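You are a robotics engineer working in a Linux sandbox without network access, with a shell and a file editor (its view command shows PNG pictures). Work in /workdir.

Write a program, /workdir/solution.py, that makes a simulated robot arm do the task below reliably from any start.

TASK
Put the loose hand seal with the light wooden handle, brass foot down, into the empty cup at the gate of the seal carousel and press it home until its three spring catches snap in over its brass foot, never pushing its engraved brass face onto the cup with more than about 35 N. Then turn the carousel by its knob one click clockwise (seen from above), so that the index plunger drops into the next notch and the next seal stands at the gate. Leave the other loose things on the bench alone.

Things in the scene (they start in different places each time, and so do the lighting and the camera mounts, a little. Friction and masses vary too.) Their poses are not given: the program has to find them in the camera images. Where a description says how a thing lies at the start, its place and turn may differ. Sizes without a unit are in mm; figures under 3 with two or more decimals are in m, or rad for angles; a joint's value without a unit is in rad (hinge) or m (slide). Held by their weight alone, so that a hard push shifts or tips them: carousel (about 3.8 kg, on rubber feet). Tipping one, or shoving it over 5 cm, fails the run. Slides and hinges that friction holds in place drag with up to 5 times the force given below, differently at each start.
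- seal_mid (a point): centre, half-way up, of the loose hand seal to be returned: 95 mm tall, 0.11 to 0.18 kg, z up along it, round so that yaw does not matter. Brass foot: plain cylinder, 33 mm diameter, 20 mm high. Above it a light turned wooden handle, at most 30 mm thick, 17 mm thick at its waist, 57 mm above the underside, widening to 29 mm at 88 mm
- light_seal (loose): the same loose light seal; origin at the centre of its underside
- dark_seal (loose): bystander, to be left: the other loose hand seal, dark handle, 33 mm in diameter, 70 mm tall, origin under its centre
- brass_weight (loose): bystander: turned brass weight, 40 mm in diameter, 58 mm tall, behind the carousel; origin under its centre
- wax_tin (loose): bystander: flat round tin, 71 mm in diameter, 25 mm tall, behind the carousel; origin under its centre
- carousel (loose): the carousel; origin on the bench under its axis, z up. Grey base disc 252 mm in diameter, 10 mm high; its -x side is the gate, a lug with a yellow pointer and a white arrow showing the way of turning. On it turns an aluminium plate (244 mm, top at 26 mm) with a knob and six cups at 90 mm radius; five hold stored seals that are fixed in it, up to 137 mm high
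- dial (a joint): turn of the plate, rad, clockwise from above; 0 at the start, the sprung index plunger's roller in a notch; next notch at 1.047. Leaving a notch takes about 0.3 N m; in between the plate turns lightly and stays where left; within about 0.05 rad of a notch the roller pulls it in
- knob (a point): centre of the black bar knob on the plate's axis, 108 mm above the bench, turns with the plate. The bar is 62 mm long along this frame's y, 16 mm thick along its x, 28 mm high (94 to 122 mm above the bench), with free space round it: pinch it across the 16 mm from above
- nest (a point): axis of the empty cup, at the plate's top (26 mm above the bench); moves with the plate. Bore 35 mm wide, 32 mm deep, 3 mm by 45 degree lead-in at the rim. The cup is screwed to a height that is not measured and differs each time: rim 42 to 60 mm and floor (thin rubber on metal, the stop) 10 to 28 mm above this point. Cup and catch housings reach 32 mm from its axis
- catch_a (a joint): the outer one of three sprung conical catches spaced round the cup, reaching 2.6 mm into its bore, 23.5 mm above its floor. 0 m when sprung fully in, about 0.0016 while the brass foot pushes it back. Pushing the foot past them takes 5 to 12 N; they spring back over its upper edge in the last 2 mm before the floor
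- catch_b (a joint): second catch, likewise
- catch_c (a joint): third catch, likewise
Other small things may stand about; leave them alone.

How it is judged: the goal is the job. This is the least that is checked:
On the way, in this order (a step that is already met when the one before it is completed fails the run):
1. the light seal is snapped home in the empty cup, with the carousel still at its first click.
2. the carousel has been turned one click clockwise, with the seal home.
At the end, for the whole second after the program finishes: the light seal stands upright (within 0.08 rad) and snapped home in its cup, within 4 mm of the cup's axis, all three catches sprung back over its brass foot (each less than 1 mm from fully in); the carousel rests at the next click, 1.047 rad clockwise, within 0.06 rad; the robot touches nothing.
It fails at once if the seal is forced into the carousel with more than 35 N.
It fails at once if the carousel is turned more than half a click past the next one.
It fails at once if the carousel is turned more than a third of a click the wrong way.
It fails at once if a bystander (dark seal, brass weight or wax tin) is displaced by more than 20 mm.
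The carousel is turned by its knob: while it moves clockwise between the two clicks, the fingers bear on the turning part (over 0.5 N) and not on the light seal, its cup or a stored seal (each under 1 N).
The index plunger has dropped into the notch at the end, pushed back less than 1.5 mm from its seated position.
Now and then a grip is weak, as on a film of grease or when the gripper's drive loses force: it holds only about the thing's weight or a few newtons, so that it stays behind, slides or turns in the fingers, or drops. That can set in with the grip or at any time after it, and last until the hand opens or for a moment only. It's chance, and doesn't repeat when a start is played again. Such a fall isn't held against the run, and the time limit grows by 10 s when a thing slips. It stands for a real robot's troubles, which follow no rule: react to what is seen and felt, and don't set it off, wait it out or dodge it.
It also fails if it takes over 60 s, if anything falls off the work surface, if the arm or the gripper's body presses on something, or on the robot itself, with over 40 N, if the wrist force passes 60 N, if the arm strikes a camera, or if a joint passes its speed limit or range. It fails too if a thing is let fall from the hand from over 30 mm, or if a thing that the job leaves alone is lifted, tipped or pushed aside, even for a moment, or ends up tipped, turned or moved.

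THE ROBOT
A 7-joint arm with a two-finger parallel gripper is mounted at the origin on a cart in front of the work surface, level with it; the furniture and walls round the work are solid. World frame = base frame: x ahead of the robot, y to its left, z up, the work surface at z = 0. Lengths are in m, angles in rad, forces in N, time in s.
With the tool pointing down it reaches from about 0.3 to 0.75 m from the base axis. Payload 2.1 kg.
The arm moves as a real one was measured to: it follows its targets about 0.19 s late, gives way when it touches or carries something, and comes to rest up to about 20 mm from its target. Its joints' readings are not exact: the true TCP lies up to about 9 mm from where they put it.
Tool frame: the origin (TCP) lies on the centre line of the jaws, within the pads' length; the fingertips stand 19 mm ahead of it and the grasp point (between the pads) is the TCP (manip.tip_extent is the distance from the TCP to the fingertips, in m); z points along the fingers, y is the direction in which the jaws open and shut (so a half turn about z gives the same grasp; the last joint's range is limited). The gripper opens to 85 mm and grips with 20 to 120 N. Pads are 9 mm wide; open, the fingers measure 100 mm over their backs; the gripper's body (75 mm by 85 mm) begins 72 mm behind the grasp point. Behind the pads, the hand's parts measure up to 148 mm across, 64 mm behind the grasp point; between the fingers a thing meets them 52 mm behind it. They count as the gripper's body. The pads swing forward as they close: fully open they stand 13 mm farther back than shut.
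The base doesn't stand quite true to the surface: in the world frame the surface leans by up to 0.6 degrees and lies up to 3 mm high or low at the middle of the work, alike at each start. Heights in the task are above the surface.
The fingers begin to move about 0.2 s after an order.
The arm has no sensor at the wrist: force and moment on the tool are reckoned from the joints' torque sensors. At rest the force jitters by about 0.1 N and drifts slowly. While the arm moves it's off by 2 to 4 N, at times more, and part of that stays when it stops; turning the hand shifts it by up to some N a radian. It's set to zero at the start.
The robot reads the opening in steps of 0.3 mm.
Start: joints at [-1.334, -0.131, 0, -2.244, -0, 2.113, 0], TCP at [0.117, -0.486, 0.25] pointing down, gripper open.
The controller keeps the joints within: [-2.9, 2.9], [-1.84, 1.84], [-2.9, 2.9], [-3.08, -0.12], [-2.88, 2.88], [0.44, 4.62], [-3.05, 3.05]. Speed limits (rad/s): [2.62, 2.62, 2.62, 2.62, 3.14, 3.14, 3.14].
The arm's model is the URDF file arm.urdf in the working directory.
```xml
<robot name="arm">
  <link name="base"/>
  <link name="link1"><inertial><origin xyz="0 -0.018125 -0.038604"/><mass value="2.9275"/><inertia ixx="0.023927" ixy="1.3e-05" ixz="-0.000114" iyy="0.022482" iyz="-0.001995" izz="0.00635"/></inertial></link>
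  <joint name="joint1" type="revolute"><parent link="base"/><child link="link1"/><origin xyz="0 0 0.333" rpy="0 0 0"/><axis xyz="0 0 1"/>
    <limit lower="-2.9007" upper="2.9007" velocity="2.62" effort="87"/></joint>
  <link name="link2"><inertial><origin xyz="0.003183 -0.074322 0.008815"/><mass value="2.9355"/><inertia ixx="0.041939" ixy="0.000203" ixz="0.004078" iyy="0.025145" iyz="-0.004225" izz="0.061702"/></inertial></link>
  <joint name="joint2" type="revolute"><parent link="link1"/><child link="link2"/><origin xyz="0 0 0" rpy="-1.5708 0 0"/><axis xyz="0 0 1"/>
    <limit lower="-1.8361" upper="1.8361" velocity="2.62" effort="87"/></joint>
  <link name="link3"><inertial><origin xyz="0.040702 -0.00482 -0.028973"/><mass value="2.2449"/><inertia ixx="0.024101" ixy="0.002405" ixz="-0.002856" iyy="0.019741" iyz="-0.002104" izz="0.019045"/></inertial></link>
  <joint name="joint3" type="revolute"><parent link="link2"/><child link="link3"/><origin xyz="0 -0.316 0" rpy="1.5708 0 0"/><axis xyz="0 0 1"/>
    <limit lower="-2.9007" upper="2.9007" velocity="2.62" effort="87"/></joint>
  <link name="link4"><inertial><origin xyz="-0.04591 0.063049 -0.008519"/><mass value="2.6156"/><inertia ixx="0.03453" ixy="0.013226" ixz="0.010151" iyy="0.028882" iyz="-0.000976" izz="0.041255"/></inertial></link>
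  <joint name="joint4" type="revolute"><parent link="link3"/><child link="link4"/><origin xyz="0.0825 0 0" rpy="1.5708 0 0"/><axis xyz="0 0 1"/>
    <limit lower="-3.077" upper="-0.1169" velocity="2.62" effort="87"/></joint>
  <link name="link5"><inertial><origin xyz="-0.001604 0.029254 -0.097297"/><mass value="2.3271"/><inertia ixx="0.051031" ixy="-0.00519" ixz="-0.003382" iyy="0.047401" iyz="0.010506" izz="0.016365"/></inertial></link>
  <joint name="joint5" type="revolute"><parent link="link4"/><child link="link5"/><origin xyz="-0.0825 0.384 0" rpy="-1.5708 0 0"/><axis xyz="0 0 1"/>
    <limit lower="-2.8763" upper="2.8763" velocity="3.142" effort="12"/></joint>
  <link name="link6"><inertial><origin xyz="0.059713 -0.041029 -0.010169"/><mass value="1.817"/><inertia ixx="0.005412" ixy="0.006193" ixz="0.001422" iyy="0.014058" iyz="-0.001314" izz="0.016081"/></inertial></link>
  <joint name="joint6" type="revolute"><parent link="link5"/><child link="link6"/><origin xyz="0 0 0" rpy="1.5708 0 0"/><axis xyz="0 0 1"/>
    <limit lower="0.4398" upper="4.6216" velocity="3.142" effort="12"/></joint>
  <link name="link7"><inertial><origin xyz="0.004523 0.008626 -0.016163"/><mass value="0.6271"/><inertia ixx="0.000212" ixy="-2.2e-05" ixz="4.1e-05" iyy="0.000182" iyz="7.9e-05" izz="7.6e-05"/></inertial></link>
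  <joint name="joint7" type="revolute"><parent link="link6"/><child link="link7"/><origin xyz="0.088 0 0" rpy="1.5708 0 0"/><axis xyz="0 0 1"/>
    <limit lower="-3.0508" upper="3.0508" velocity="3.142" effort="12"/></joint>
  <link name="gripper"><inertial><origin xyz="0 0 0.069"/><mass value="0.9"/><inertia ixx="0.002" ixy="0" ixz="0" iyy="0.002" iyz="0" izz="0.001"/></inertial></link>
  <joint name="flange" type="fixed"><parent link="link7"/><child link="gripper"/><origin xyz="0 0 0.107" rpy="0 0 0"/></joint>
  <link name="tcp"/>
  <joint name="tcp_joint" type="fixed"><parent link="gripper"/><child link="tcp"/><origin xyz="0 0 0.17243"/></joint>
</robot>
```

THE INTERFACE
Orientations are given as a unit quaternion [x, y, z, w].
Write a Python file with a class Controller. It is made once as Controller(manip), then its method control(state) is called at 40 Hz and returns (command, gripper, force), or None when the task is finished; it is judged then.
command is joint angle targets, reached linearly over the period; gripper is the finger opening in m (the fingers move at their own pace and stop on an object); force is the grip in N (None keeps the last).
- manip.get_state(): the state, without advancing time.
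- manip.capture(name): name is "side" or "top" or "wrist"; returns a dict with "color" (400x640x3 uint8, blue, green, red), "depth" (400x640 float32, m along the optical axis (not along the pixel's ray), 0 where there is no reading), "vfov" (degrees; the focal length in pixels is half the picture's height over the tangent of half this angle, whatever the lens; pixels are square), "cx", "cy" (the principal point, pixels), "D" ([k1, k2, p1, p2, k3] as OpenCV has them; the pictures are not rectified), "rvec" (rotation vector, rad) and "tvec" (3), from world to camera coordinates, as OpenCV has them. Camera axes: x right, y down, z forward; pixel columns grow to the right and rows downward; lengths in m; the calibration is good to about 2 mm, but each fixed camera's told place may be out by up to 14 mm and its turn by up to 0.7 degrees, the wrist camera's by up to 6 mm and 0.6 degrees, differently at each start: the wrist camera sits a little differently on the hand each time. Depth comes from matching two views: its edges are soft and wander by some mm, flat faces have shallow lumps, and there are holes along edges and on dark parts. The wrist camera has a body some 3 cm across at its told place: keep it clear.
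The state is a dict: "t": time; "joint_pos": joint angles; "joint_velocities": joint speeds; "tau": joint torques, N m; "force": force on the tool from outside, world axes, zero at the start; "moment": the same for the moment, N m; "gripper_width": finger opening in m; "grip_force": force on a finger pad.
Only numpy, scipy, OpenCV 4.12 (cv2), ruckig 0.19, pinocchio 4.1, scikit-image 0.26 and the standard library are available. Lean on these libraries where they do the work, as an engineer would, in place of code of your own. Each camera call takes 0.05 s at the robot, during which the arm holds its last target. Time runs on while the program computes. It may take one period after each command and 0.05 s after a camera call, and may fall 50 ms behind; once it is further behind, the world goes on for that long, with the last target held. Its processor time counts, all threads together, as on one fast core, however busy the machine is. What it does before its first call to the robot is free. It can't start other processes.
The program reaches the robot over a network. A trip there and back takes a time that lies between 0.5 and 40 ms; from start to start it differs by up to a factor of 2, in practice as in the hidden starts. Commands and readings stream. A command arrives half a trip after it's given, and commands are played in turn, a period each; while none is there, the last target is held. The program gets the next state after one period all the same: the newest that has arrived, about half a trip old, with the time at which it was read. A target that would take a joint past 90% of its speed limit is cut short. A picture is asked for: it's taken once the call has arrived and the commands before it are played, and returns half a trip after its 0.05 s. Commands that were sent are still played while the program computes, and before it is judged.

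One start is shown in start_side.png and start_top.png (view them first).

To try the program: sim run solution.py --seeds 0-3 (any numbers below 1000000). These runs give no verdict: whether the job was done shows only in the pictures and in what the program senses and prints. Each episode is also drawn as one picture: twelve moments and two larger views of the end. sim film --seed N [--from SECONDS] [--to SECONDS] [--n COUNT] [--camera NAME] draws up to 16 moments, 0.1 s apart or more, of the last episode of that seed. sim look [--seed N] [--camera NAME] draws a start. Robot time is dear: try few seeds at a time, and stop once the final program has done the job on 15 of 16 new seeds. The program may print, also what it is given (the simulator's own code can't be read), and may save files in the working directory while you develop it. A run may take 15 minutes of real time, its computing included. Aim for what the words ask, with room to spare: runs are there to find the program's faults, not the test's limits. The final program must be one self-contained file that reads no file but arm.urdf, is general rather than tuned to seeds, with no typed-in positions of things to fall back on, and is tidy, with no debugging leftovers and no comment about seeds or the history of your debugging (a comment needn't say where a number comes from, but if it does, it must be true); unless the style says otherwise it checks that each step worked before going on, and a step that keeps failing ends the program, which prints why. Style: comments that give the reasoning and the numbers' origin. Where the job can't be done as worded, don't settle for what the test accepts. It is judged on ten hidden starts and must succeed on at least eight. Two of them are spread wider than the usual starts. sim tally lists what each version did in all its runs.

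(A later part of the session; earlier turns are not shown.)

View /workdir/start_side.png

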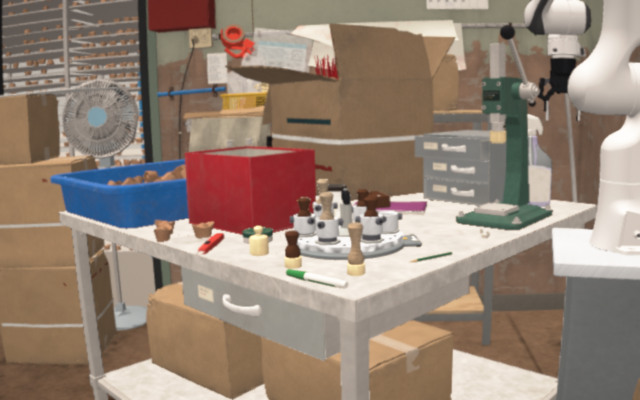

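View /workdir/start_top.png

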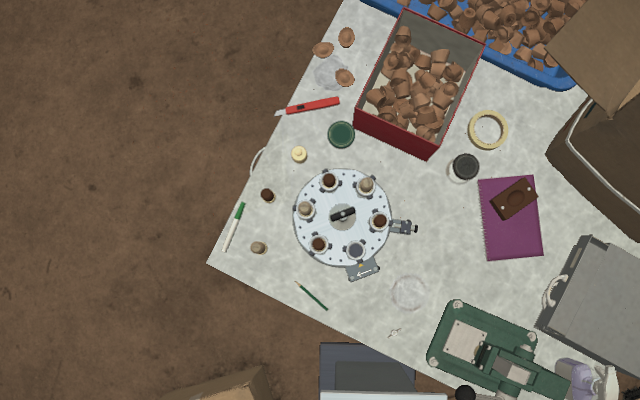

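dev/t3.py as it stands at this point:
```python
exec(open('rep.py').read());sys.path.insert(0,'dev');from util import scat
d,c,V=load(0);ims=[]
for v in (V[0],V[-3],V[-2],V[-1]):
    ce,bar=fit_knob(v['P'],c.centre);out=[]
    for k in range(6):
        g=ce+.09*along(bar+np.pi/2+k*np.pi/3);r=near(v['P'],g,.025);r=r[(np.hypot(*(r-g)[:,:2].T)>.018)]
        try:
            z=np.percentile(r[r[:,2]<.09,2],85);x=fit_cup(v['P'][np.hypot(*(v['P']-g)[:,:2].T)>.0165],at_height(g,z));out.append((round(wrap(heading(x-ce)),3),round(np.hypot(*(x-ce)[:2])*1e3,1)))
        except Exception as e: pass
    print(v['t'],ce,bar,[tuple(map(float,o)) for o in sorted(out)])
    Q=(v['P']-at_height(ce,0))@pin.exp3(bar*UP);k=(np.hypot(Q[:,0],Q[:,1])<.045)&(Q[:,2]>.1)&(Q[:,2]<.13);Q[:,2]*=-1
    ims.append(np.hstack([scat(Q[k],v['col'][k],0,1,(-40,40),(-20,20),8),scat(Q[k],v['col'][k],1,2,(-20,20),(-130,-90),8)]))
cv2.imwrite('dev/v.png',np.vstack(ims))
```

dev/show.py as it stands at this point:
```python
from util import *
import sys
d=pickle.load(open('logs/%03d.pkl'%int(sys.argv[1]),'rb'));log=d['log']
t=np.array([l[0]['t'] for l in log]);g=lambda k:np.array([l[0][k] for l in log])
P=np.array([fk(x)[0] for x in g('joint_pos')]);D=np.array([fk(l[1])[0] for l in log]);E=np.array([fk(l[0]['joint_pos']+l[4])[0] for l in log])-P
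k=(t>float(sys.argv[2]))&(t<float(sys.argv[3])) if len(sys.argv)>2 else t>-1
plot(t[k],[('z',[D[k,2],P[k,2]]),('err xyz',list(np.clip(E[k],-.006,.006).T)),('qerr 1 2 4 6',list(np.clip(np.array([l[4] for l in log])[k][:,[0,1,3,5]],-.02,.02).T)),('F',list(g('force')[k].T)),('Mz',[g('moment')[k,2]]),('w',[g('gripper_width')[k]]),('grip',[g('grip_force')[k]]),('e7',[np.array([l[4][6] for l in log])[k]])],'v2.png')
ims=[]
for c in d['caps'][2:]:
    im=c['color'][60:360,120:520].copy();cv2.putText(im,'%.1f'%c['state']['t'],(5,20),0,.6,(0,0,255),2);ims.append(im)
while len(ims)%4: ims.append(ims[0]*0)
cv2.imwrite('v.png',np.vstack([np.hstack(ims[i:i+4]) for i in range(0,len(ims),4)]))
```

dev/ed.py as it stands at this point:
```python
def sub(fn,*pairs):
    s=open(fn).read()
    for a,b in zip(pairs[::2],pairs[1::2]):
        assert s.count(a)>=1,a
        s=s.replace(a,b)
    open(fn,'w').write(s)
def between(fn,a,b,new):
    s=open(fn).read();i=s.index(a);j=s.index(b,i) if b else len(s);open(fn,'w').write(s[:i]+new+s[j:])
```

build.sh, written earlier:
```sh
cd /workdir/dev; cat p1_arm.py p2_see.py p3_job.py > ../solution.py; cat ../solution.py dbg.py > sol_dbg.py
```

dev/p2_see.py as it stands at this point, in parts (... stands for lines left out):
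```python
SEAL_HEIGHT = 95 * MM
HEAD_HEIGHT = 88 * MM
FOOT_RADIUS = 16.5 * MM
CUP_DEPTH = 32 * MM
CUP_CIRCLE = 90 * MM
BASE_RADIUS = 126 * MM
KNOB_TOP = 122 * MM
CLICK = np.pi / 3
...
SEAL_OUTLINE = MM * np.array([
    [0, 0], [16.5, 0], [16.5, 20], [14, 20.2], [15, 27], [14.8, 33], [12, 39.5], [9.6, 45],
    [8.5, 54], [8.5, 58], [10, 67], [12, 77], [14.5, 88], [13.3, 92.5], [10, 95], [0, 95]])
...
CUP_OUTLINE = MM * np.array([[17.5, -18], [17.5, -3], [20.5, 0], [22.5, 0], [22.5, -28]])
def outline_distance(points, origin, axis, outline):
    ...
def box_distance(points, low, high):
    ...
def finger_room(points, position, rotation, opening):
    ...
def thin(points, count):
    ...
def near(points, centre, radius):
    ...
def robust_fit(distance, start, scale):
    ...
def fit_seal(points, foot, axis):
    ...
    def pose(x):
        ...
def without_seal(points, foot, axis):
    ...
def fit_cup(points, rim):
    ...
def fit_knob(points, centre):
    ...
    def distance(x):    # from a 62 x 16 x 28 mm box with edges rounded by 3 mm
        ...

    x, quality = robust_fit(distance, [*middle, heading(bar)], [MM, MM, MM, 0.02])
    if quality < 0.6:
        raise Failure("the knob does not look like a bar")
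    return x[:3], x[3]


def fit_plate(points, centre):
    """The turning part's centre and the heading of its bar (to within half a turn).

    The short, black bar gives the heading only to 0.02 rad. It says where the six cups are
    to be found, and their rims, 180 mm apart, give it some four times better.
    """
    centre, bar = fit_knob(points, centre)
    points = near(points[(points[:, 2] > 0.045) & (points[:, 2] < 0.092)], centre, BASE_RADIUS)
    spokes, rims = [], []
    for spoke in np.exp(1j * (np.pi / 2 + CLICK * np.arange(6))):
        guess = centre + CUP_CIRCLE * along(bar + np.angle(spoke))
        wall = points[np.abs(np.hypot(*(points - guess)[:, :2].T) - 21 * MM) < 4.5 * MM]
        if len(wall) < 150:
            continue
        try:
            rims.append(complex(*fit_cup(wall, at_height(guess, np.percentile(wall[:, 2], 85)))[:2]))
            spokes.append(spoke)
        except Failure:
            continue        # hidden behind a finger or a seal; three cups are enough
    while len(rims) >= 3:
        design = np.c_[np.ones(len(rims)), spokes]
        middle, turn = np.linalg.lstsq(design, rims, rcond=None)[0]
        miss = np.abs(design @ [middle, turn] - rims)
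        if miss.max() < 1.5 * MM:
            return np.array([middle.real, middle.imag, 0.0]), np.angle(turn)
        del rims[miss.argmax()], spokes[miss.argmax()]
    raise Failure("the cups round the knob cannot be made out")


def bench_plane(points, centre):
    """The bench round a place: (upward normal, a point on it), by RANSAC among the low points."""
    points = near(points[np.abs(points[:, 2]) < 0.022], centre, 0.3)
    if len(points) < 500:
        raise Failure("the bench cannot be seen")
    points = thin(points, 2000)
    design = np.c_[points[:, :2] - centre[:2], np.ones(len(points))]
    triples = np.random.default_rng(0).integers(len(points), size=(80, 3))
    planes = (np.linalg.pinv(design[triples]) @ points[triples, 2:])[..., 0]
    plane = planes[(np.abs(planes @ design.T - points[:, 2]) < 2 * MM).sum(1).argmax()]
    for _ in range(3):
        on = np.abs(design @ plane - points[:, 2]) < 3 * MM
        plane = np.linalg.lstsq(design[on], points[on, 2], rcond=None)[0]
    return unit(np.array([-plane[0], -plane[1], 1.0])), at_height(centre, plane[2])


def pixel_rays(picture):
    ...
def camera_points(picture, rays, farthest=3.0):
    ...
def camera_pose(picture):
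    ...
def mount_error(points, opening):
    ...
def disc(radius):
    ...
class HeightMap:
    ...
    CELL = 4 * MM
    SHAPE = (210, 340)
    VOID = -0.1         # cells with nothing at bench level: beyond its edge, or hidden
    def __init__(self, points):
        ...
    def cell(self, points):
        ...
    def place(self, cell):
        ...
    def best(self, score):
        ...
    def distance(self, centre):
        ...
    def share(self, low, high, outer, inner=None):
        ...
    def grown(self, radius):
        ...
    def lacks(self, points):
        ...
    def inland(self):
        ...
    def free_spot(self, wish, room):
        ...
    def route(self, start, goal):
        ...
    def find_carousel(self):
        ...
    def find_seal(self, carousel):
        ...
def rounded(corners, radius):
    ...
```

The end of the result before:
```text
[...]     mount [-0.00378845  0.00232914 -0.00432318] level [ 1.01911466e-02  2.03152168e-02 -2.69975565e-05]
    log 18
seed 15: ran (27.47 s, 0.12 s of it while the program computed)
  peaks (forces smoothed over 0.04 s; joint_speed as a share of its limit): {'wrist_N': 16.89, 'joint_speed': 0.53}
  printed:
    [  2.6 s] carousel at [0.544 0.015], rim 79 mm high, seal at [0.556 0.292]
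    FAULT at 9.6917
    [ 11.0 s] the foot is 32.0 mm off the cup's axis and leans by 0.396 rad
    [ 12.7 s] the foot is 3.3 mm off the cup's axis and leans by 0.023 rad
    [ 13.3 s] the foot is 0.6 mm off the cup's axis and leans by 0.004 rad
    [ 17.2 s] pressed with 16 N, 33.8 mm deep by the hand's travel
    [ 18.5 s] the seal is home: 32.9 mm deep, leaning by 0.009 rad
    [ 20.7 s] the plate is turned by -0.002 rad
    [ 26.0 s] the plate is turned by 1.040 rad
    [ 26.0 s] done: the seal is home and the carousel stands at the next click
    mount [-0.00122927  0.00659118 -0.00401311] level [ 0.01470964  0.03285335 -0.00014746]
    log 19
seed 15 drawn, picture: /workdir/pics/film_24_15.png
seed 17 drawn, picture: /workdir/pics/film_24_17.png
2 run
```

```bash
cd /workdir/dev; cat > t3.py <<'E'
exec(open('rep.py').read())
for n in (16,17):
  d,c,V=load(n)
  for v in (V[0],V[-4],V[-3],V[-2],V[-1]):
    try: ce,bar=fit_knob(v['P'],c.centre)
    except Failure: continue
    out=[]
    for k in range(6):
        g=ce+.09*along(bar+np.pi/2+k*np.pi/3);r=near(v['P'],g,.025);r=r[(np.hypot(*(r-g)[:,:2].T)>.018)]
        try:
            z=np.percentile(r[r[:,2]<.09,2],85);x=fit_cup(v['P'][np.hypot(*(v['P']-g)[:,:2].T)>.0165],at_height(g,z));out.append((round(heading(x-ce),3),round(np.hypot(*(x-ce)[:2])*1e3,1)))
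        except Exception as e: pass
    try: pl=fit_plate(v['P'],c.centre)
    except Failure: pl=None
    print(v['t'],ce,'%.3f'%bar,pl,[tuple(map(float,o)) for o in sorted(out)])
E
python t3.py; python show.py 16
```

View /workdir/dev/v.png

View /workdir/dev/v2.png

```text
2.8833 [0.6137 0.0022 0.1225] 1.940 (array([0.6131, 0.0023, 0.    ]), np.float64(1.9458512071078085)) [(-2.771, 90.0), (-1.722, 89.8), (-0.678, 89.2), (0.378, 88.8), (1.432, 89.6), (2.47, 90.2)]
18.725 [ 0.6158 -0.0009  0.1218] 1.944 (array([0.6139, 0.0014, 0.    ]), np.float64(1.9471614629791776)) [(-2.803, 91.3), (-1.746, 87.8), (2.465, 93.1)]
24.7083 [0.6153 0.0009 0.1223] 1.953 (array([0.6136, 0.002 , 0.    ]), np.float64(1.9520201496157041)) [(-2.781, 91.3), (-1.737, 90.2), (-0.662, 87.8), (0.404, 88.4), (1.411, 90.2), (2.474, 91.7)]
26.4167 [0.6139 0.0026 0.1223] 2.004 (array([0.614 , 0.0029, 0.    ]), np.float64(1.9817989255743043)) [(-2.752, 89.6), (-1.709, 90.4), (-0.629, 90.2), (0.409, 89.6), (1.492, 89.4), (2.516, 89.1)]
31.9417 [0.6147 0.0025 0.1223] 0.871 (array([0.614 , 0.0025, 0.    ]), np.float64(0.8916199580402001)) [(-2.772, 90.7), (-1.733, 89.9), (-0.687, 89.2), (0.377, 89.0), (1.415, 90.1), (2.473, 90.3)]
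2.9417 [0.6134 0.0313 0.122 ] 1.478 (array([0.6127, 0.0322, 0.    ]), np.float64(1.480767804779375)) [(-2.192, 89.1), (-1.142, 88.3), (-0.083, 88.6), (0.975, 90.1), (2.004, 90.6), (3.039, 90.2)]
37.5417 [0.6139 0.0321 0.1208] -1.658 (array([0.6125, 0.032 , 0.    ]), np.float64(-1.658837106211058)) [(-2.194, 90.4), (0.875, 96.1), (2.021, 90.2), (3.056, 91.1)]
39.2917 [0.6138 0.0327 0.1218] 1.502 (array([0.6136, 0.0319, 0.    ]), np.float64(1.487010433360416)) [(-2.177, 90.2), (-1.136, 89.8), (-0.097, 89.4), (0.966, 88.4), (2.011, 88.9), (3.069, 89.5)]
44.65 [0.6141 0.0329 0.1219] 0.463 (array([0.6134, 0.0325, 0.    ]), np.float64(0.44071034929357)) [(-2.181, 90.2), (-1.113, 89.0), (-0.085, 88.4), (0.963, 88.6), (2.021, 89.1), (3.06, 90.2)]
```

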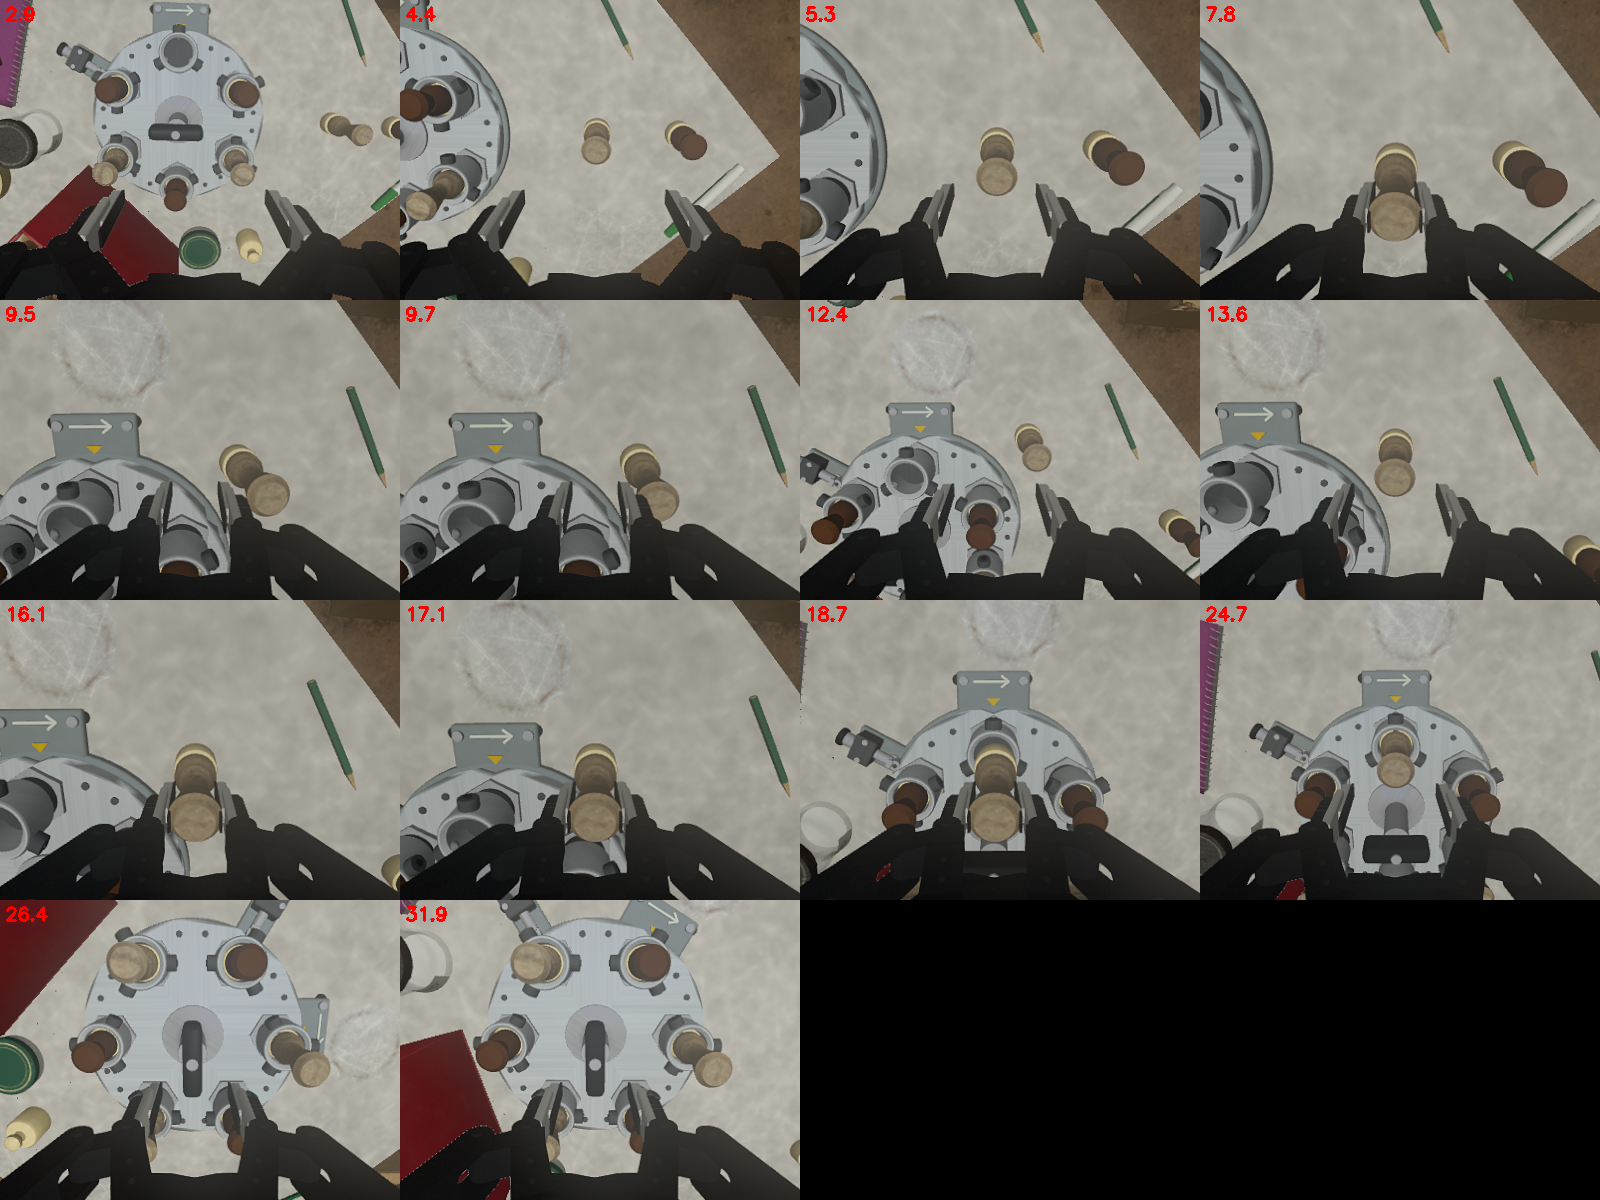

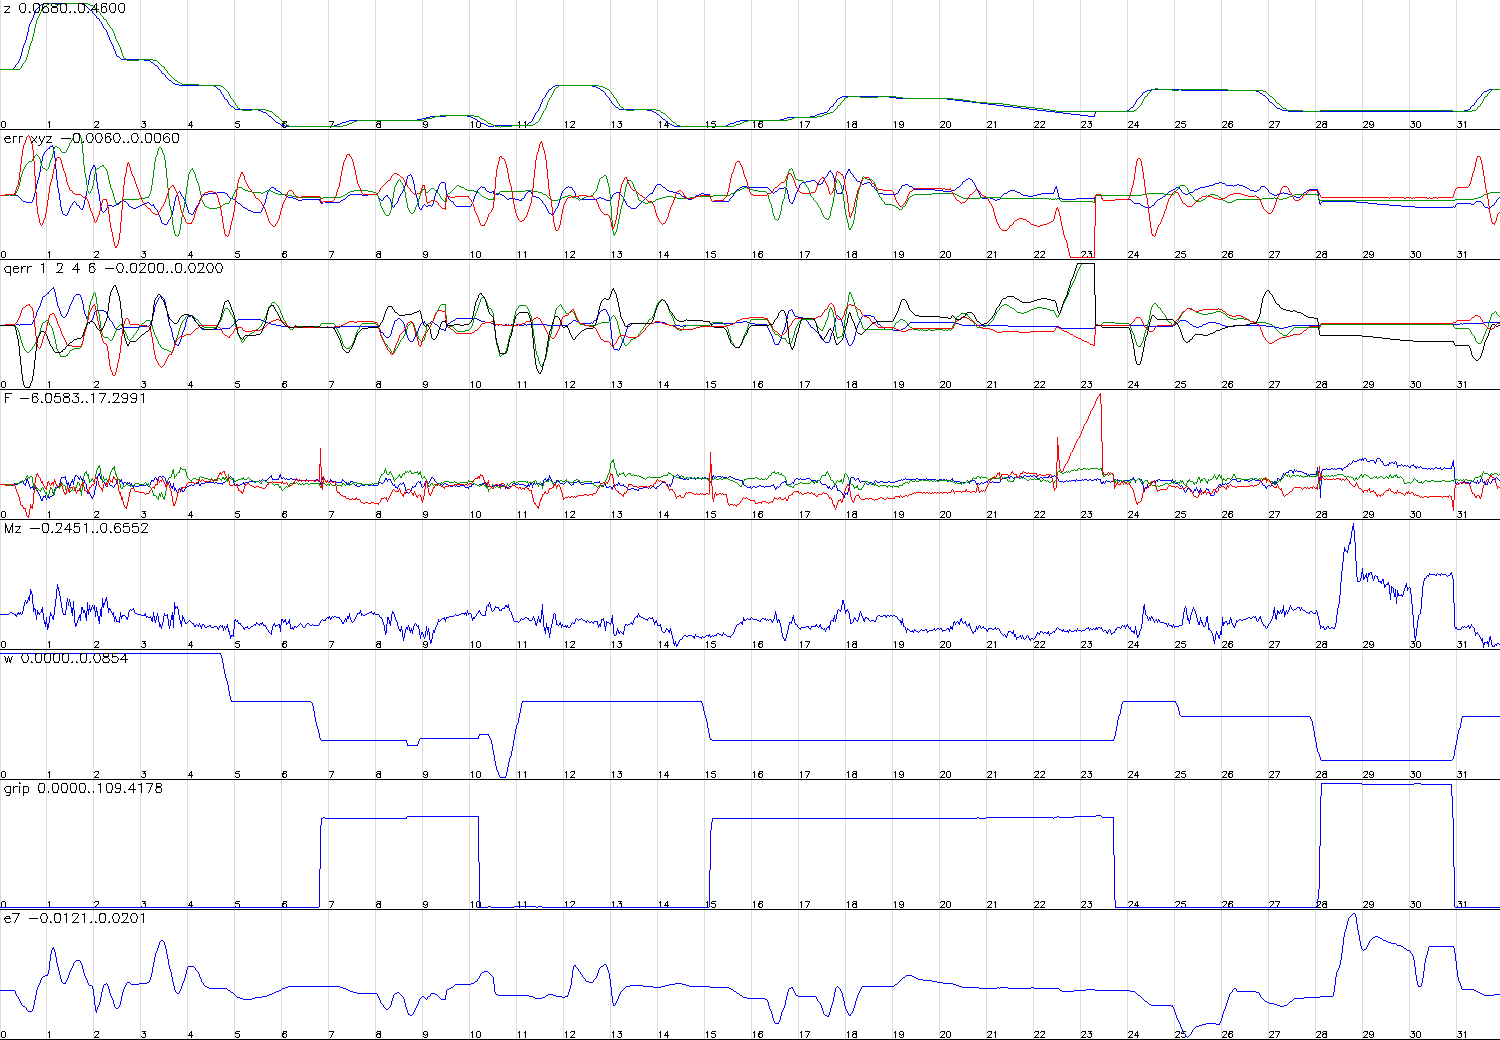

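```bash
cd /workdir/dev; python - <<'E'
from ed import *
between('p2_see.py',"def fit_plate(","def bench_plane(",'''def fit_plate(points, centre):
    """The turning part's centre and the heading of its bar (to within half a turn).

    The short, black bar can be out by 0.06 rad. It says where the six cups are to be found,
    and their rims, 180 mm apart, give the heading some ten times better. Each round picks
    the cups' points by the round before, until that makes no more difference.
    """
    centre, bar = fit_knob(points, centre)
    points = near(points[(points[:, 2] > 0.045) & (points[:, 2] < 0.092)], centre, BASE_RADIUS)
    for _ in range(6):
        centre, better = fit_cup_circle(points, centre, bar)
        change, bar = nearest_half_turn(better - bar, 0.0), better
        if abs(change) < 0.005:
            return centre, bar
    raise Failure("the cups round the knob cannot be made out")


def fit_cup_circle(points, centre, bar):
    spokes, rims = [], []
    for spoke in np.exp(1j * (np.pi / 2 + CLICK * np.arange(6))):
        guess = centre + CUP_CIRCLE * along(bar + np.angle(spoke))
        wall = points[np.abs(np.hypot(*(points - guess)[:, :2].T) - 21 * MM) < 4.5 * MM]
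        if len(wall) > 150:
            with suppress(Failure):     # hidden behind a finger or a seal; three cups are enough
                rims.append(complex(*fit_cup(wall, at_height(guess, np.percentile(wall[:, 2], 85)))[:2]))
                spokes.append(spoke)
    while len(rims) >= 3:
        design = np.c_[np.ones(len(rims)), spokes]
        middle, turn = np.linalg.lstsq(design, rims, rcond=None)[0]
        miss = np.abs(design @ [middle, turn] - rims)
        if miss.max() < 1.5 * MM or (len(rims) == 3 and miss.max() < 3 * MM):
            return np.array([middle.real, middle.imag, 0.0]), np.angle(turn)
        del rims[miss.argmax()], spokes[miss.argmax()]
    raise Failure("too few cups are in sight round the knob")


''')
E
sh build.sh; cat > t6.py <<'E'
exec(open('rep.py').read());import time
fk0=fit_knob
for n in (0,2,3,4,5,6,7,10,12,13,14,16,17,18,19):
    d,c,V=load(n);row=[]
    for v in (V[0],V[-2],V[-1]):
        r=[]
        for off in (0,.05,-.05):
            fit_knob=lambda P,ce:(lambda a:(a[0],a[1]+off))(fk0(P,ce))
            try: b=fit_plate(v['P'],c.centre)[1]
            except Failure: b=np.nan
            if not row and not r: b0=b
            r.append((b0-b+.5)%np.pi-.5)
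        row.append(' '.join('%6.3f'%x for x in r))
    print(n,' | '.join(row))
E
OMP_NUM_THREADS=1 python t6.py
```

```text
0  0.000 -0.000  0.000 | -0.001 -0.001  0.001 |  1.048  1.048  1.049
2  0.000 -0.001  0.041 | -0.004 -0.004 -0.003 |  1.044  1.043  1.044
3  0.000  0.000  0.000 | -0.003 -0.003 -0.003 |  1.046  1.045  1.047
4  0.000 -0.000  0.000 | -0.000 -0.001 -0.001 |  1.046  1.045  1.046
5  0.000  0.000  0.001 | -0.003 -0.003 -0.003 |  1.046  1.045  1.046
6  0.000 -0.026  0.002 | -0.002 -0.003 -0.002 |  1.045  1.044  1.045
7  0.000 -0.001 -0.000 | -0.003 -0.003 -0.003 |  1.044  1.044  1.045
10  0.000  0.000  0.001 | -0.001 -0.002 -0.000 |  1.046  1.046  1.047
12  0.000 -0.000  0.000 | -0.005 -0.005 -0.005 |  1.041  1.041  1.042
13  0.000 -0.001  0.000 | -0.004 -0.004 -0.003 |  1.044  1.044  1.045
14  0.000 -0.001  0.001 | -0.002 -0.003 -0.002 |  1.046  1.044  1.045
16  0.000 -0.000  0.000 |  0.000 -0.103  0.001 |  1.051  1.050  1.051
17  0.000 -0.001 -0.000 | -0.003 -0.003 -0.003 |  1.044  0.973  1.046
18  0.000  0.000  0.000 | -0.003 -0.004 -0.003 |  1.044  1.045  1.045
19  0.000 -0.000  0.001 | -0.002 -0.002 -0.001 |  1.040  1.039  1.040
```

```bash
cd /workdir/dev; python - <<'E'
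from ed import *
sub('p2_see.py','''    for _ in range(6):
        centre, better''','''    # Scan first: a fit that starts a wall's thickness out takes the bore for the outer wall.
    spots = (points - centre) @ [1, 1j, 0]
    trials = bar + np.linspace(-0.15, 0.15, 31)
    round_cup = (np.angle(spots) - trials[:, None] - np.pi / 2 + CLICK / 2) % CLICK - CLICK / 2
    radius = np.abs(np.abs(spots) * np.exp(1j * round_cup) - CUP_CIRCLE)
    bar = trials[(np.abs(radius - 20.5 * MM) < 3 * MM).sum(1).argmax()]
    for _ in range(6):
        centre, better''')
E
sh build.sh; sed -i 's/(0,.05,-.05)/(0,.06,-.06)/' t6.py; OMP_NUM_THREADS=1 python t6.py; sed -n '/^# -* the job/,$p' ../solution.py; awk 'length>120' ../solution.py
```

```text
0  0.000  0.000 -0.000 |  0.002  0.002  0.002 |  1.049  1.049  1.049
2  0.000  0.000  0.000 | -0.003 -0.003 -0.003 |  1.046  1.046  1.046
3  0.000  0.000  0.000 | -0.003 -0.003 -0.003 |  1.047  1.047  1.047
4  0.000  0.000  0.000 | -0.000 -0.000 -0.000 |  1.046  1.046  1.046
5  0.000  0.000  0.000 | -0.003 -0.003 -0.003 |  1.046  1.046  1.046
6  0.000  0.000  0.000 | -0.004 -0.004 -0.004 |  1.043  1.043  1.043
7  0.000  0.000  0.000 | -0.003 -0.003 -0.003 |  1.045  1.045  1.045
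10  0.000  0.000  0.000 | -0.001 -0.001 -0.001 |  1.047  1.047  1.047
12  0.000  0.000  0.000 | -0.003 -0.003 -0.003 |  1.042  1.042  1.042
13  0.000  0.000  0.000 | -0.004 -0.004 -0.004 |  1.045  1.045  1.045
14  0.000  0.000  0.000 | -0.001 -0.001 -0.001 |  1.046  1.046  1.046
16  0.000  0.000  0.000 |  0.001  0.001  0.001 |  1.052  1.052  1.052
17  0.000  0.000  0.000 | -0.002 -0.002 -0.002 |  1.046  1.046  1.046
18  0.000  0.000  0.000 | -0.003 -0.003 -0.003 |  1.046  1.046  1.046
19  0.000  0.000  0.000 | -0.001 -0.001 -0.001 |  1.040  1.040  1.040
# ------------------------------------------------------------------------------ the job

# Ways to grip the seal: how far up it, how thick it is there, how far behind the TCP that
# place comes to lie, and the fingers' opening on the way in.
Grasp = namedtuple("Grasp", "height thickness behind opening")
# The 45 mm pads reach from 51 to 96 mm up the seal: its head lies on them with 37 mm to
# slide before it is out, and at home the fingertips stay 19 mm above the cup's rim.
BY_HEAD = Grasp(HEAD_HEIGHT, 29 * MM, 18 * MM, 52 * MM)
# A fallen seal is taken with the fingertips, which stay 7 mm off the bench: by the waist, which
# needs the least room, or else by the bulge over the foot, or by the head.
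WHEN_FALLEN = (Grasp(55 * MM, 19 * MM, -11 * MM, 34 * MM), Grasp(30 * MM, 30 * MM, -11 * MM, 42 * MM),
               Grasp(87 * MM, 29 * MM, -11 * MM, 41 * MM))
SEAL_GRIP = 80.0
# The fingertips reach 23 mm down the bar, and the hand's links stay above the tallest seal.
KNOB_GRIP_HEIGHT = 118 * MM
KNOB_OPENING = 42 * MM
KNOB_GRIP = 110.0           # 9 mm pads then carry 1 N m, three times what a notch takes
PRESS_FORCE = 21.0          # between the catches' 12 N and the limit of 35; readings err by 4 N
SEAT_FORCE = 16.0           # enough once the hand's travel says that the foot is on the floor
PRESS_SPEED = 0.018         # at 1 N/mm the force grows by 2 N while an order is under way
BUMP_FORCE = 16.0           # well over the readings' error, well under what shoves the carousel
HOVER = 14 * MM             # foot above rim on arriving at the cup
SAFE_HEIGHT = 0.2           # TCP height at which the empty hand clears every seal (149 mm)
TIPPING_HEIGHT = 0.26       # the same with a seal hanging from the fingers
SURVEY_HEIGHT = 0.28        # from here the wrist camera has the whole carousel in view
TRANSIT_HEIGHT = 0.46       # the hand passes outside the press, the forearm 0.1 m over its lever
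FALLEN = 0.6                # a seal that leans by more has fallen over
ATTEMPTS = 5


class Controller:
    def __init__(self, manip):
        self.manip = manip
        self.arm = Arm()
        self.state = None
        self.opening, self.grip = 0.085, 40.0
        self.grasp_opening = None       # finger opening before the present grip was taken ...
        self.held_width = None          # ... and just after
        self.carrying = False           # the seal would fall if the hand opened
        self.foot_in_hand = self.axis_in_hand = None
        self.level = np.eye(3)          # base frame to bench frame: a tilt of the hand ...
        self.bench_z = 0.0              # ... and a height
        self.rays = self.tcp_in_camera = self.mount_error = None    # the wrist camera
        self.map = None                 # everything on the bench except the light seal
        self.foot = None                # centre of the seal's underside, as last known
        self.centre = self.rim = None   # the carousel's axis; the centre of the empty cup's rim
        self.gate_yaw = None            # heading from cup to knob: the camera looks in from the gate
        self.survey_joints = None       # an ordinary posture, with the hand over the carousel
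        self.dial = 0.0
        self.job = self.run()

    def control(self, state):
        self.state = state
        try:
            next(self.job)
        except StopIteration:
            return None
        except Failure as failure:
            self.say(f"giving up: {failure}")
            return None
        return self.arm.command(state), self.opening, self.grip

    def say(self, text):
        print(f"[{self.state['t']:5.1f} s] {text}")

    def run(self):
        self.relax()
        yield from self.insist(self.survey_from_above, "surveying the bench")
        yield from self.go_to_carousel()
        yield from self.insist(self.measure_carousel, "measuring the carousel")
        yield from self.insist(self.return_seal, "returning the seal")
        yield from self.insist(self.index_carousel, "turning the carousel")
        self.say("done: the seal is home and the carousel stands at the next click")

    def insist(self, step, name):
        """Repeat a step, which begins by looking how things stand, until it has worked."""
        for _ in range(ATTEMPTS):
            try:
                return (yield from step())
            except Failure as failure:
                self.say(f"{name}: {failure}")
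            yield from self.back_off()
        raise Failure(f"{name} failed {ATTEMPTS} times")

    def back_off(self):
        """After a failed step: let go, without dropping anything, and get clear."""
        self.relax()
        if self.carrying and self.holding():
            yield from self.set_down()
        yield from self.open(self.opening or self.grasp_opening)
        yield from self.withdraw()

    # ---- moving

    def pose(self, q):
        position, rotation = self.arm.fk(np.asarray(q))
        return position - self.bench_z * UP, self.level @ rotation

    def joints_for(self, position, rotation, q):
        return self.arm.ik(position + self.bench_z * UP, self.level.T @ rotation, q)

    def plan(self, q, corners, rotation=None, rounding=8 * MM):
        """The joint path from q through the corners, the hand turning evenly, and its length."""
        position, start = self.pose(q)
        line = rounded([position, *corners], rounding)
        turn = np.zeros(3) if rotation is None else pin.log3(rotation @ start.T)
        length = np.linalg.norm(np.diff(line, axis=0), axis=1).sum()
        count = max(int(length / 0.012), int(np.linalg.norm(turn) / 0.06), 7)
        shares = np.linspace(0, 1, count + 1)[1:]
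        # Short moves are the precise ones; they leave the elbow alone.
        swing = self.elbow_for(line[-1]) - q[2] if length > 0.08 else 0.0
        path = [q]
        for share, point in zip(shares, CubicSpline(np.linspace(0, 1, len(line)), line)(shares)):
            guess = path[-1] + np.eye(7)[2] * swing / count
            path.append(self.joints_for(point, pin.exp3(share * turn) @ start, guess))
        if np.abs(np.diff(path, axis=0)).max() > 0.35:
            raise Failure("the way leads through a singular pose")
        return np.array(path), length

    def elbow_for(self, position):
        """The third joint's angle for working at a place. Close to the base the wrist, 88 mm
        inboard of the TCP, can come up against the press's lever on its right. The upper arm
        leans back there, so that turning this joint takes elbow and wrist to the left."""
        wrist = position - 0.088 * along(heading(position))
        crowded = self.map.z[self.map.distance(wrist) < 0.125].max() > 0.38
        return 0.8 if crowded and np.hypot(*position[:2]) < 0.46 else 0.0

    def clearance(self, q):
        """The least distance from the arm, or the hand behind the fingers, to the map."""
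        position, rotation = self.pose(q)
        balls = np.array([self.arm.data.oMi[joint].act(MM * np.array(offset)) for joint, offset in Arm.BALLS])
        cells = np.nonzero(self.map.z > 0.02)
        tops = np.c_[self.map.place(cells), self.map.z[cells]]
        apart = balls[:, None] - near(tops, balls.mean(0), 0.4)
        apart[..., 2] = apart[..., 2].clip(0)       # things count as solid down to the bench
        arm = np.linalg.norm(apart, axis=2).min(initial=balls[:, 2].min()) - Arm.BALL_RADIUS
        tops = near(tops, position, 0.22)
        local = (np.concatenate([tops * [1, 1, share] for share in (1, 0.75, 0.5)]) - position) @ rotation
        links = box_distance(local, (-20, -72, -110), (20, 72, -40))
        body = box_distance(local, (-92, -45, -200), (45, 45, -100))        # with the camera
        return min(arm, links.min(initial=1.0), body.min(initial=1.0))

    def move(self, *corners, rotation=None, speed=0.35, rounding=8 * MM, watch=None):
        """Take the TCP through the corners; stop on a bump, or if `watch` objects."""
        path, length = self.plan(self.arm.q, corners, rotation, rounding)
        recent = deque([np.array(self.state["force"])], maxlen=40)
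        for q in self.arm.timed(path, length, speed):
            self.arm.q = q
            yield
            # The force reading drifts as the arm turns, so it is compared with a second ago.
            recent.append(np.array(self.state["force"]))
            if np.linalg.norm(recent[-1] - recent[0]) > BUMP_FORCE and np.linalg.norm(recent[-1]) > BUMP_FORCE:
                raise Failure("the hand ran into something")
            if watch:
                watch()

    def withdraw(self, height=SAFE_HEIGHT):
        """Draw the open hand back along its fingers, off whatever it held, and then up."""
        position, rotation = self.pose(self.arm.q)
        if position[2] < height - 2 * MM:
            back = position - rotation[:, 2] * min(0.06, height - position[2])
            yield from self.move(back, at_height(back, height))

    def straighten(self):
        """If a fallen seal has left the wrist tipped or wound up, undo that joint by joint."""
        position, rotation = self.pose(self.arm.q)
        if rotation[2, 2] < -0.95 and abs(self.arm.q[6]) < 2.0:
            return
        position = at_height(position, SURVEY_HEIGHT)
        yield from self.move(position)
        goal = self.joints_for(position, pointing_down(self.gate_yaw), self.survey_joints)
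        for q in self.arm.timed(np.linspace(self.arm.q, goal, 30), np.abs(goal - self.arm.q).max(), 0.9):
            self.arm.q = q
            yield

    def wait(self, seconds):
        for _ in range(int(round(seconds / DT))):
            yield

    def settle(self, tolerance):
        """Wait until the hand has come to rest at its target, or as near as it will get."""
        yield from self.wait(Arm.LAG + DT)
        jac = self.arm.jacobian(self.arm.q, self.arm.tcp)[:3]
        for _ in range(24):
            if (np.linalg.norm(jac @ self.arm.error) < tolerance
                    and np.linalg.norm(jac @ self.state["joint_velocities"]) < 0.01):
                return
            yield

    def relax(self):
        """Make the place where the arm is its target, so that it stops moving and pushing."""
        self.arm.q = np.array(self.state["joint_pos"])
        self.arm.history.clear()
        self.arm.pressing = False

    # ---- the fingers

    def close(self, force, thickness):
        """Close the fingers on a thing and check that it is as thick as expected."""
        self.grasp_opening, self.opening, self.grip = self.opening, 0.0, force
        self.arm.touching = True
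        yield from self.wait(0.3)
        widths = deque(maxlen=5)
        for _ in range(50):
            widths.append(self.state["gripper_width"])
            if len(widths) == 5 and np.ptp(widths) < 0.5 * MM and widths[-1] < thickness + 4 * MM:
                break
            yield
        self.held_width = widths[-1]
        if not -9 * MM < self.held_width - thickness < 4 * MM:      # the pads give by up to 5 mm
            raise Failure(f"the fingers closed on {self.held_width / MM:.0f} mm, not {thickness / MM:.0f}")
        self.check_grip()

    def open(self, opening):
        self.opening, self.held_width, self.carrying = opening, None, False
        for _ in range(60):
            if self.state["gripper_width"] > opening - 3 * MM:
                self.arm.touching = False
                return
            yield
        raise Failure("the fingers do not open")

    def holding(self):
        return self.state["gripper_width"] > self.held_width - 8 * MM

    def grip_is_weak(self):
        return self.state["grip_force"] < 0.4 * self.grip

    def check_held(self):
        if not self.holding():
            raise Failure("it slipped out of the fingers")

    def check_grip(self):
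        self.check_held()
        if self.grip_is_weak():
            raise Failure(f"the grip has fallen to {self.state['grip_force']:.0f} N")

    # ---- looking

    def survey_from_above(self):
        """Map the bench with the top camera, and note the wrist camera's told place on the hand."""
        picture = self.manip.capture("top")
        pose = camera_pose(picture)
        points = camera_points(picture, pixel_rays(picture)) @ pose.rotation.T + pose.translation
        normal, origin = bench_plane(points, np.array([0.52, 0.0, 0.0]))    # middle of the arm's reach
        self.map = HeightMap((points - origin) @ rotation_onto(normal, UP).T + at_height(origin, 0))
        self.centre, self.rim = self.map.find_carousel()
        self.gate_yaw = heading(self.centre - self.rim)
        self.foot = self.map.find_seal(self.centre)
        self.map.z[self.map.distance(self.foot) < 0.027] = 0.0

        picture = self.manip.capture("wrist")
        position, rotation = self.arm.fk(np.array(self.manip.get_state()["joint_pos"]))
        self.rays = pixel_rays(picture)
        self.tcp_in_camera = camera_pose(picture).inverse() * pin.SE3(rotation, position)
        yield

    def look(self, tolerance=4 * MM):
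        """A wrist picture's points in the bench frame, the hand itself left out, and the hand's
        pose. The bench in the picture sets the frame level afresh: joint errors tilt the hand
        by a degree or two, differently from place to place."""
        yield from self.settle(tolerance)
        picture, opening = self.manip.capture("wrist"), self.state["gripper_width"]
        points = camera_points(picture, self.rays, 0.75)
        points = (points - self.tcp_in_camera.translation) @ self.tcp_in_camera.rotation
        if self.mount_error is None:
            self.mount_error = mount_error(points, opening)
        points -= self.mount_error
        x, y, z = points.T
        fingers = (z < 26 * MM) & (np.abs(x) < 16 * MM) & (np.abs(np.abs(y) - opening / 2 - 10 * MM) < 12 * MM)
        points = points[(z > -36 * MM) & ~fingers]

        hand = camera_pose(picture) * self.tcp_in_camera
        position, rotation = hand.translation - self.bench_z * UP, self.level @ hand.rotation
< truncated lines 290-430 >
...from self.look()
        foot, axis = self.loose_seal(points)
        if np.linalg.norm(foot + grasp.height * axis - place) > 20 * MM:
            raise Failure("the seal is not in front of the fingers")
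        place = foot + grasp.height * axis
        position = place + grasp.behind * forward
        yield from self.move(place - 28 * MM * forward, position, rotation=rotation, speed=0.15, rounding=4 * MM)
        yield from self.settle(1 * MM)
        yield from self.close(SEAL_GRIP, grasp.thickness)
        self.note_grip(foot, axis, position, rotation)

    def approach(self, place, forward):
        """Corners that bring the hand, from above, to where its fingers point at a place on the
        seal from just clear of it: 10 mm from a standing seal's top, 25 mm over a fallen one."""
        before = place - forward * max(36 * MM, (0.075 - place[2]) / -forward[2])
        return at_height(before, max(self.pose(self.arm.q)[0][2] - 0.02, before[2])), before

    def aimed(self, rotation, axis=UP):
        """The hand's orientation nearest to this one in which the held seal has the given axis."""
        return rotation_onto(rotation @ self.axis_in_hand, axis) @ rotation

    def move_seal(self, route, rotation, speed, watch):
        """Take the held seal's foot along a route, the hand turning to the given orientation."""
        try:
            yield from self.move(*(np.array(route) - rotation @ self.foot_in_hand),
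                                 rotation=rotation, speed=speed, rounding=5 * MM, watch=watch)
        finally:
            position, rotation = self.pose(self.state["joint_pos"])
            self.foot = position + rotation @ self.foot_in_hand

    def carry_to_cup(self):
        """Over the bench a failing grip stops the move, and the seal is put down. Over the
        carousel the cup is the nearest safe place, so there the hand goes on while it holds."""
        self.arm.touching, self.carrying = False, True
        stood = self.foot
        yield from self.move_seal([stood + 20 * MM * UP], self.pose(self.arm.q)[1], 0.1, self.check_grip)
        foot, _ = self.held_seal(*(yield from self.look()))
        if foot[2] < stood[2] + 12 * MM:
            raise Failure("the seal stayed behind")
        route = self.map.route(foot, self.rim + HOVER * UP)
        # Pause where the climb on to the carousel begins, to see that the grip has not shifted.
        low = np.flatnonzero(route[:, 2] < 36 * MM)
        pause = low[-1] if len(low) and low[-1] > 8 else 0
        at_gate = pointing_down(self.gate_yaw)
        if pause:
            yield from self.move_seal(route[:pause + 1], self.aimed(at_gate), 0.2, self.check_grip)
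            foot, _ = self.held_seal(*(yield from self.look()))
            self.check_grip()
            if foot[2] < route[pause, 2] - 8 * MM:
                raise Failure("the seal is sliding down in the fingers")
        yield from self.move_seal(route[pause:], self.aimed(at_gate), 0.25, self.check_held)

    def insert(self):
        """With foot and rim in one picture, correct until the foot is over the bore; then press."""
        for _ in range(6):
            points, position, rotation = yield from self.look(1 * MM)
            self.check_held()
            foot, axis = self.held_seal(points, position, rotation)
            self.rim = fit_cup(without_seal(points, foot, axis), self.rim)
            miss, lean = np.hypot(*(foot - self.rim)[:2]), lean_of(axis)
            self.say(f"the foot is {miss / MM:.1f} mm off the cup's axis and leans by {lean:.3f} rad")
            # A small correction lands well within the 3 mm lead-in; a large one is checked again.
            close = miss < 2.5 * MM and lean < 0.04
            height = min(foot[2] - self.rim[2], 7 * MM) if close else 10 * MM
            yield from self.move_seal([self.rim + height * UP], self.aimed(pointing_down(self.gate_yaw)),
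                                      0.08, self.check_held)
            if close:
                yield from self.settle(0.7 * MM)
                if (yield from self.press_home()):
                    return
        raise Failure("the foot will not enter the cup")

    def press_home(self):
        """Lower the seal slowly, through the catches, until the floor pushes back, and let go.
        If the foot lands on the rim instead, lift it again and return False."""
        start, rotation = self.pose(self.arm.q)
        forces = deque(maxlen=3)
        for _ in range(3):
            yield
            forces.append(self.state["force"][2])
        zero, target = np.mean(forces), start
        self.arm.pressing = True
        while True:
            target = target - PRESS_SPEED * DT * UP
            self.arm.q = self.joints_for(target, rotation, self.arm.q)
            yield
            forces.append(self.state["force"][2])
            push = np.mean(forces) - zero
            position = self.pose(self.state["joint_pos"])[0]
            depth = self.rim[2] - (position + rotation @ self.foot_in_hand)[2]
            self.arm.touching |= depth > -1 * MM
            self.carrying &= depth < 5 * MM         # from here on the cup holds it up
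            if self.carrying and push > 14:
                self.say("the foot stands on the rim")
                self.relax()
                yield from self.move(start + 4 * MM * UP, speed=0.08)
                self.arm.touching = False
                return False
            # Beyond the cup's depth the fingers must be sliding; 10 mm on they are still 9 mm off
            # the rim. A target 35 mm below the hand means a push that the readings have missed.
            if (push > (SEAT_FORCE if depth > CUP_DEPTH else PRESS_FORCE)
                    or depth > CUP_DEPTH + 10 * MM or position[2] - target[2] > 35 * MM
                    or (not self.carrying and self.grip_is_weak())):
                break
        self.say(f"pressed with {push:.0f} N, {depth / MM:.1f} mm deep by the hand's travel")
        self.foot = self.rim - min(depth, CUP_DEPTH) * UP
        self.relax()
        yield from self.wait(0.15)
        yield from self.open(BY_HEAD.opening)
        return True

    def check_home(self):
        """The catches close in the last 2 mm, so the foot has to be seen to be on the floor."""
        yield from self.withdraw(self.foot[2] + SEAL_HEIGHT + 42 * MM)
        points, _, _ = yield from self.look()
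        foot, axis = self.loose_seal(points)
        self.rim = fit_cup(without_seal(points, foot, axis), self.rim)
        depth, lean = self.depth_in_cup(foot), lean_of(axis)
        report = f"{depth / MM:.1f} mm deep, leaning by {lean:.3f} rad"
        if depth < CUP_DEPTH - 0.7 * MM or lean > 0.07:     # a seated seal reads 32.5 to 33 mm
            raise Failure(f"the seal is not home ({report})")
        self.say(f"the seal is home: {report}")

    # ---- a seal that has slipped

    def set_down(self):
        """Stand the held seal on the nearest bare piece of bench, or in the cup if it is over it."""
        self.arm.touching = False
        with suppress(Failure):
            self.held_seal(*(yield from self.look()))
        if not self.holding():
            return
        if np.hypot(*(self.foot - self.rim)[:2]) < 4 * MM:
            route = [self.rim - 6 * MM * UP]
        elif self.foot[2] < 4 * MM:
            route = [at_height(self.foot, -1 * MM)]
        else:
            spot = self.map.free_spot(self.foot, 0.04)
            route = [*self.map.route(self.foot, spot + 10 * MM * UP), spot - 2 * MM * UP]
        try:
            yield from self.move_seal(route, self.aimed(self.pose(self.arm.q)[1]), 0.12, self.check_held)
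            yield from self.settle(2 * MM)
        except Failure as failure:
            # If it has met the bench early, or is gone, the hand may open; from higher up it may not.
            if self.holding() and self.foot[2] > route[-1][2] + 22 * MM:
                raise Failure(f"the seal cannot be put down: {failure}") from failure
        self.relax()

    def stand_up(self, points, foot, axis):
        """Grip a fallen seal with the hand leaning towards its head, lift it clear, tip the hand
        a quarter turn so that the foot hangs down, and stand it on the bench. Where there is
        no room for that, first lay it down somewhere with more."""
        grasp, taking, placing, new_foot, new_axis = self.plan_stand_up(points, foot, axis)
        self.say("the seal has fallen over; " + ("standing it up" if new_axis[2] else "moving it into the open"))
        yield from self.grip_seal(foot, axis, taking, grasp)
        self.arm.touching, self.carrying = False, True
        yield from self.move(at_height(self.pose(self.arm.q)[0], TIPPING_HEIGHT), watch=self.check_held)
        yield from self.move(at_height(new_foot - placing @ self.foot_in_hand, TIPPING_HEIGHT),
                             rotation=placing, watch=self.check_held)
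        for height, speed in ((25 * MM, 0.3), (-2 * MM, 0.06)):
            with suppress(Failure):     # if the hand hides it, it is taken to be as it was gripped
                self.held_seal(*(yield from self.look()))
            yield from self.move_seal([new_foot + height * UP], self.aimed(placing, new_axis), speed, self.check_held)
        yield from self.settle(2 * MM)
        self.relax()
        yield from self.open(grasp.opening + 6 * MM)
        yield from self.withdraw()

    def plan_stand_up(self, points, foot, axis):
        """A grasp, hand orientations for taking up and putting down, and the seal's new pose."""
        spots = [self.map.free_spot(foot, room) for room in (0.06, 0.11)]
        # Each rest is a turn to be given to the seal, and its foot and axis afterwards.
        standing = [(pin.exp3(turn * UP) @ rotation_onto(axis, UP), spot, UP)
                    for turn, spot in product((0, 0.8, -0.8, 1.6, -1.6), spots)]
        # Lying across the arm's plane, a seal leaves the wrist free to lean either way.
        lying = [(rotation_onto(along(heading(axis)), new_axis),
                  spots[1] + FOOT_RADIUS * UP - SEAL_HEIGHT / 2 * new_axis, new_axis)
                 for new_axis in (along(heading(spots[1]) + turn) for turn in (np.pi / 2, np.pi / 4, -np.pi / 2))]
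        # The less the hand leans at first, the more it must afterwards.
        for leans, rests in (((45, 32, 20), standing), ((0, 20, -20), lying)):
            for grasp, taking, position, lifted in self.ways_to_take(points, foot, axis, leans):
                for turn, new_foot, new_axis in rests:
                    placing, placed = turn @ taking, new_foot + turn @ (position - foot)
                    with suppress(Failure):
                        over = self.rehearse(lifted, [at_height(placed, TIPPING_HEIGHT)], placing, 12 * MM)
                        self.rehearse(over, [placed], placing, 12 * MM)
                        return grasp, taking, placing, new_foot, new_axis
        raise Failure("the hand cannot get at the fallen seal")

    def ways_to_take(self, points, foot, axis, leans):
        """The grips on a fallen seal that there is room for, and the joints once it is lifted."""
        # Turned about, the hand hides more of the seal from the camera, so that comes second.
        for about, lean in product((0, np.pi), np.radians(leans)):
            taking = pointing_down(heading(axis)) @ pin.exp3(np.array([0, -lean, 0])) @ pin.exp3(about * UP)
            for grasp in WHEN_FALLEN:
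                place = foot + grasp.height * axis
                position = place + grasp.behind * taking[:, 2]
                if finger_room(points, position, taking, grasp.opening) < 1.5 * MM:
                    continue
                try:
                    down = self.rehearse(self.arm.q, [*self.approach(place, taking[:, 2]), position], taking, 4 * MM)
                    lifted = self.rehearse(down, [at_height(position, TIPPING_HEIGHT)], taking, 4 * MM)
                except Failure:
                    continue
                yield grasp, taking, position, lifted
                break

    def rehearse(self, q, corners, rotation, room):
        """The joints at the end of a move, provided that it has room to spare all the way."""
        path = self.plan(q, corners, rotation)[0]
        if (np.minimum(path - Arm.LOWER, Arm.UPPER - path).min() < 0.06
                or any(self.clearance(pose) < room for pose in path[::-8])):
            raise Failure("no room")
        return path[-1]

    # ---- the knob

    def index_carousel(self):
        # Within 0.05 rad of a notch the roller pulls the plate in, so within 0.025 it has dropped.
        yield from self.measure_dial()
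        if abs(self.dial - CLICK) > 0.025:
            yield from self.turn_knob()
            yield from self.measure_dial()
        if abs(self.dial - CLICK) > 0.025:
            raise Failure("the plate is not at the next notch")

    def across_knob(self):
        """The hand's orientation with its jaws across the bar. Of the two, this one has the last
        joint moving towards the middle of its range as the plate turns."""
        return pointing_down(self.gate_yaw + np.pi / 2 - self.dial)

    def measure_dial(self):
        self.opening = KNOB_OPENING
        position = self.pose(self.arm.q)[0]
        over = at_height(self.centre, self.rim[2] - CUP_DEPTH + SEAL_HEIGHT + 42 * MM)
        yield from self.move(at_height(position, max(position[2], over[2])), over, rotation=self.across_knob())
        points, _, _ = yield from self.look()
        self.centre, bar = fit_plate(points, self.centre)
        self.dial = nearest_half_turn(self.gate_yaw + np.pi / 2 - bar, CLICK / 2)
        self.say(f"the plate is turned by {self.dial:.3f} rad")

    def turn_knob(self):
        """Pinch the bar at its middle and turn the last joint, which then lies on the plate's axis."""
        position = at_height(self.centre, KNOB_GRIP_HEIGHT)
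        yield from self.move(position + 32 * MM * UP, position, rotation=self.across_knob(),
                             speed=0.15, rounding=4 * MM)
        yield from self.settle(1 * MM)
        yield from self.close(KNOB_GRIP, 16 * MM)
        start, before = self.arm.q, self.dial
        turn = CLICK - before       # with the hand pointing down, the joint counts clockwise too
        for share in np.linspace(0, 1, int((0.5 + 1.5 * abs(turn)) / DT)):
            self.arm.q = start + np.eye(7)[6] * turn * share ** 2 * (3 - 2 * share)
            yield
            self.dial = before + self.state["joint_pos"][6] - start[6]
            self.check_grip()
            if self.state["gripper_width"] > self.held_width + 3 * MM:      # levered apart by the bar
                raise Failure("the knob is turning in the fingers")
            if abs(self.arm.error[6]) > 0.08:       # some 3 N m
                raise Failure("the plate is jammed")
        yield from self.wait(0.35)
        self.dial = CLICK
        yield from self.open(KNOB_OPENING)
```

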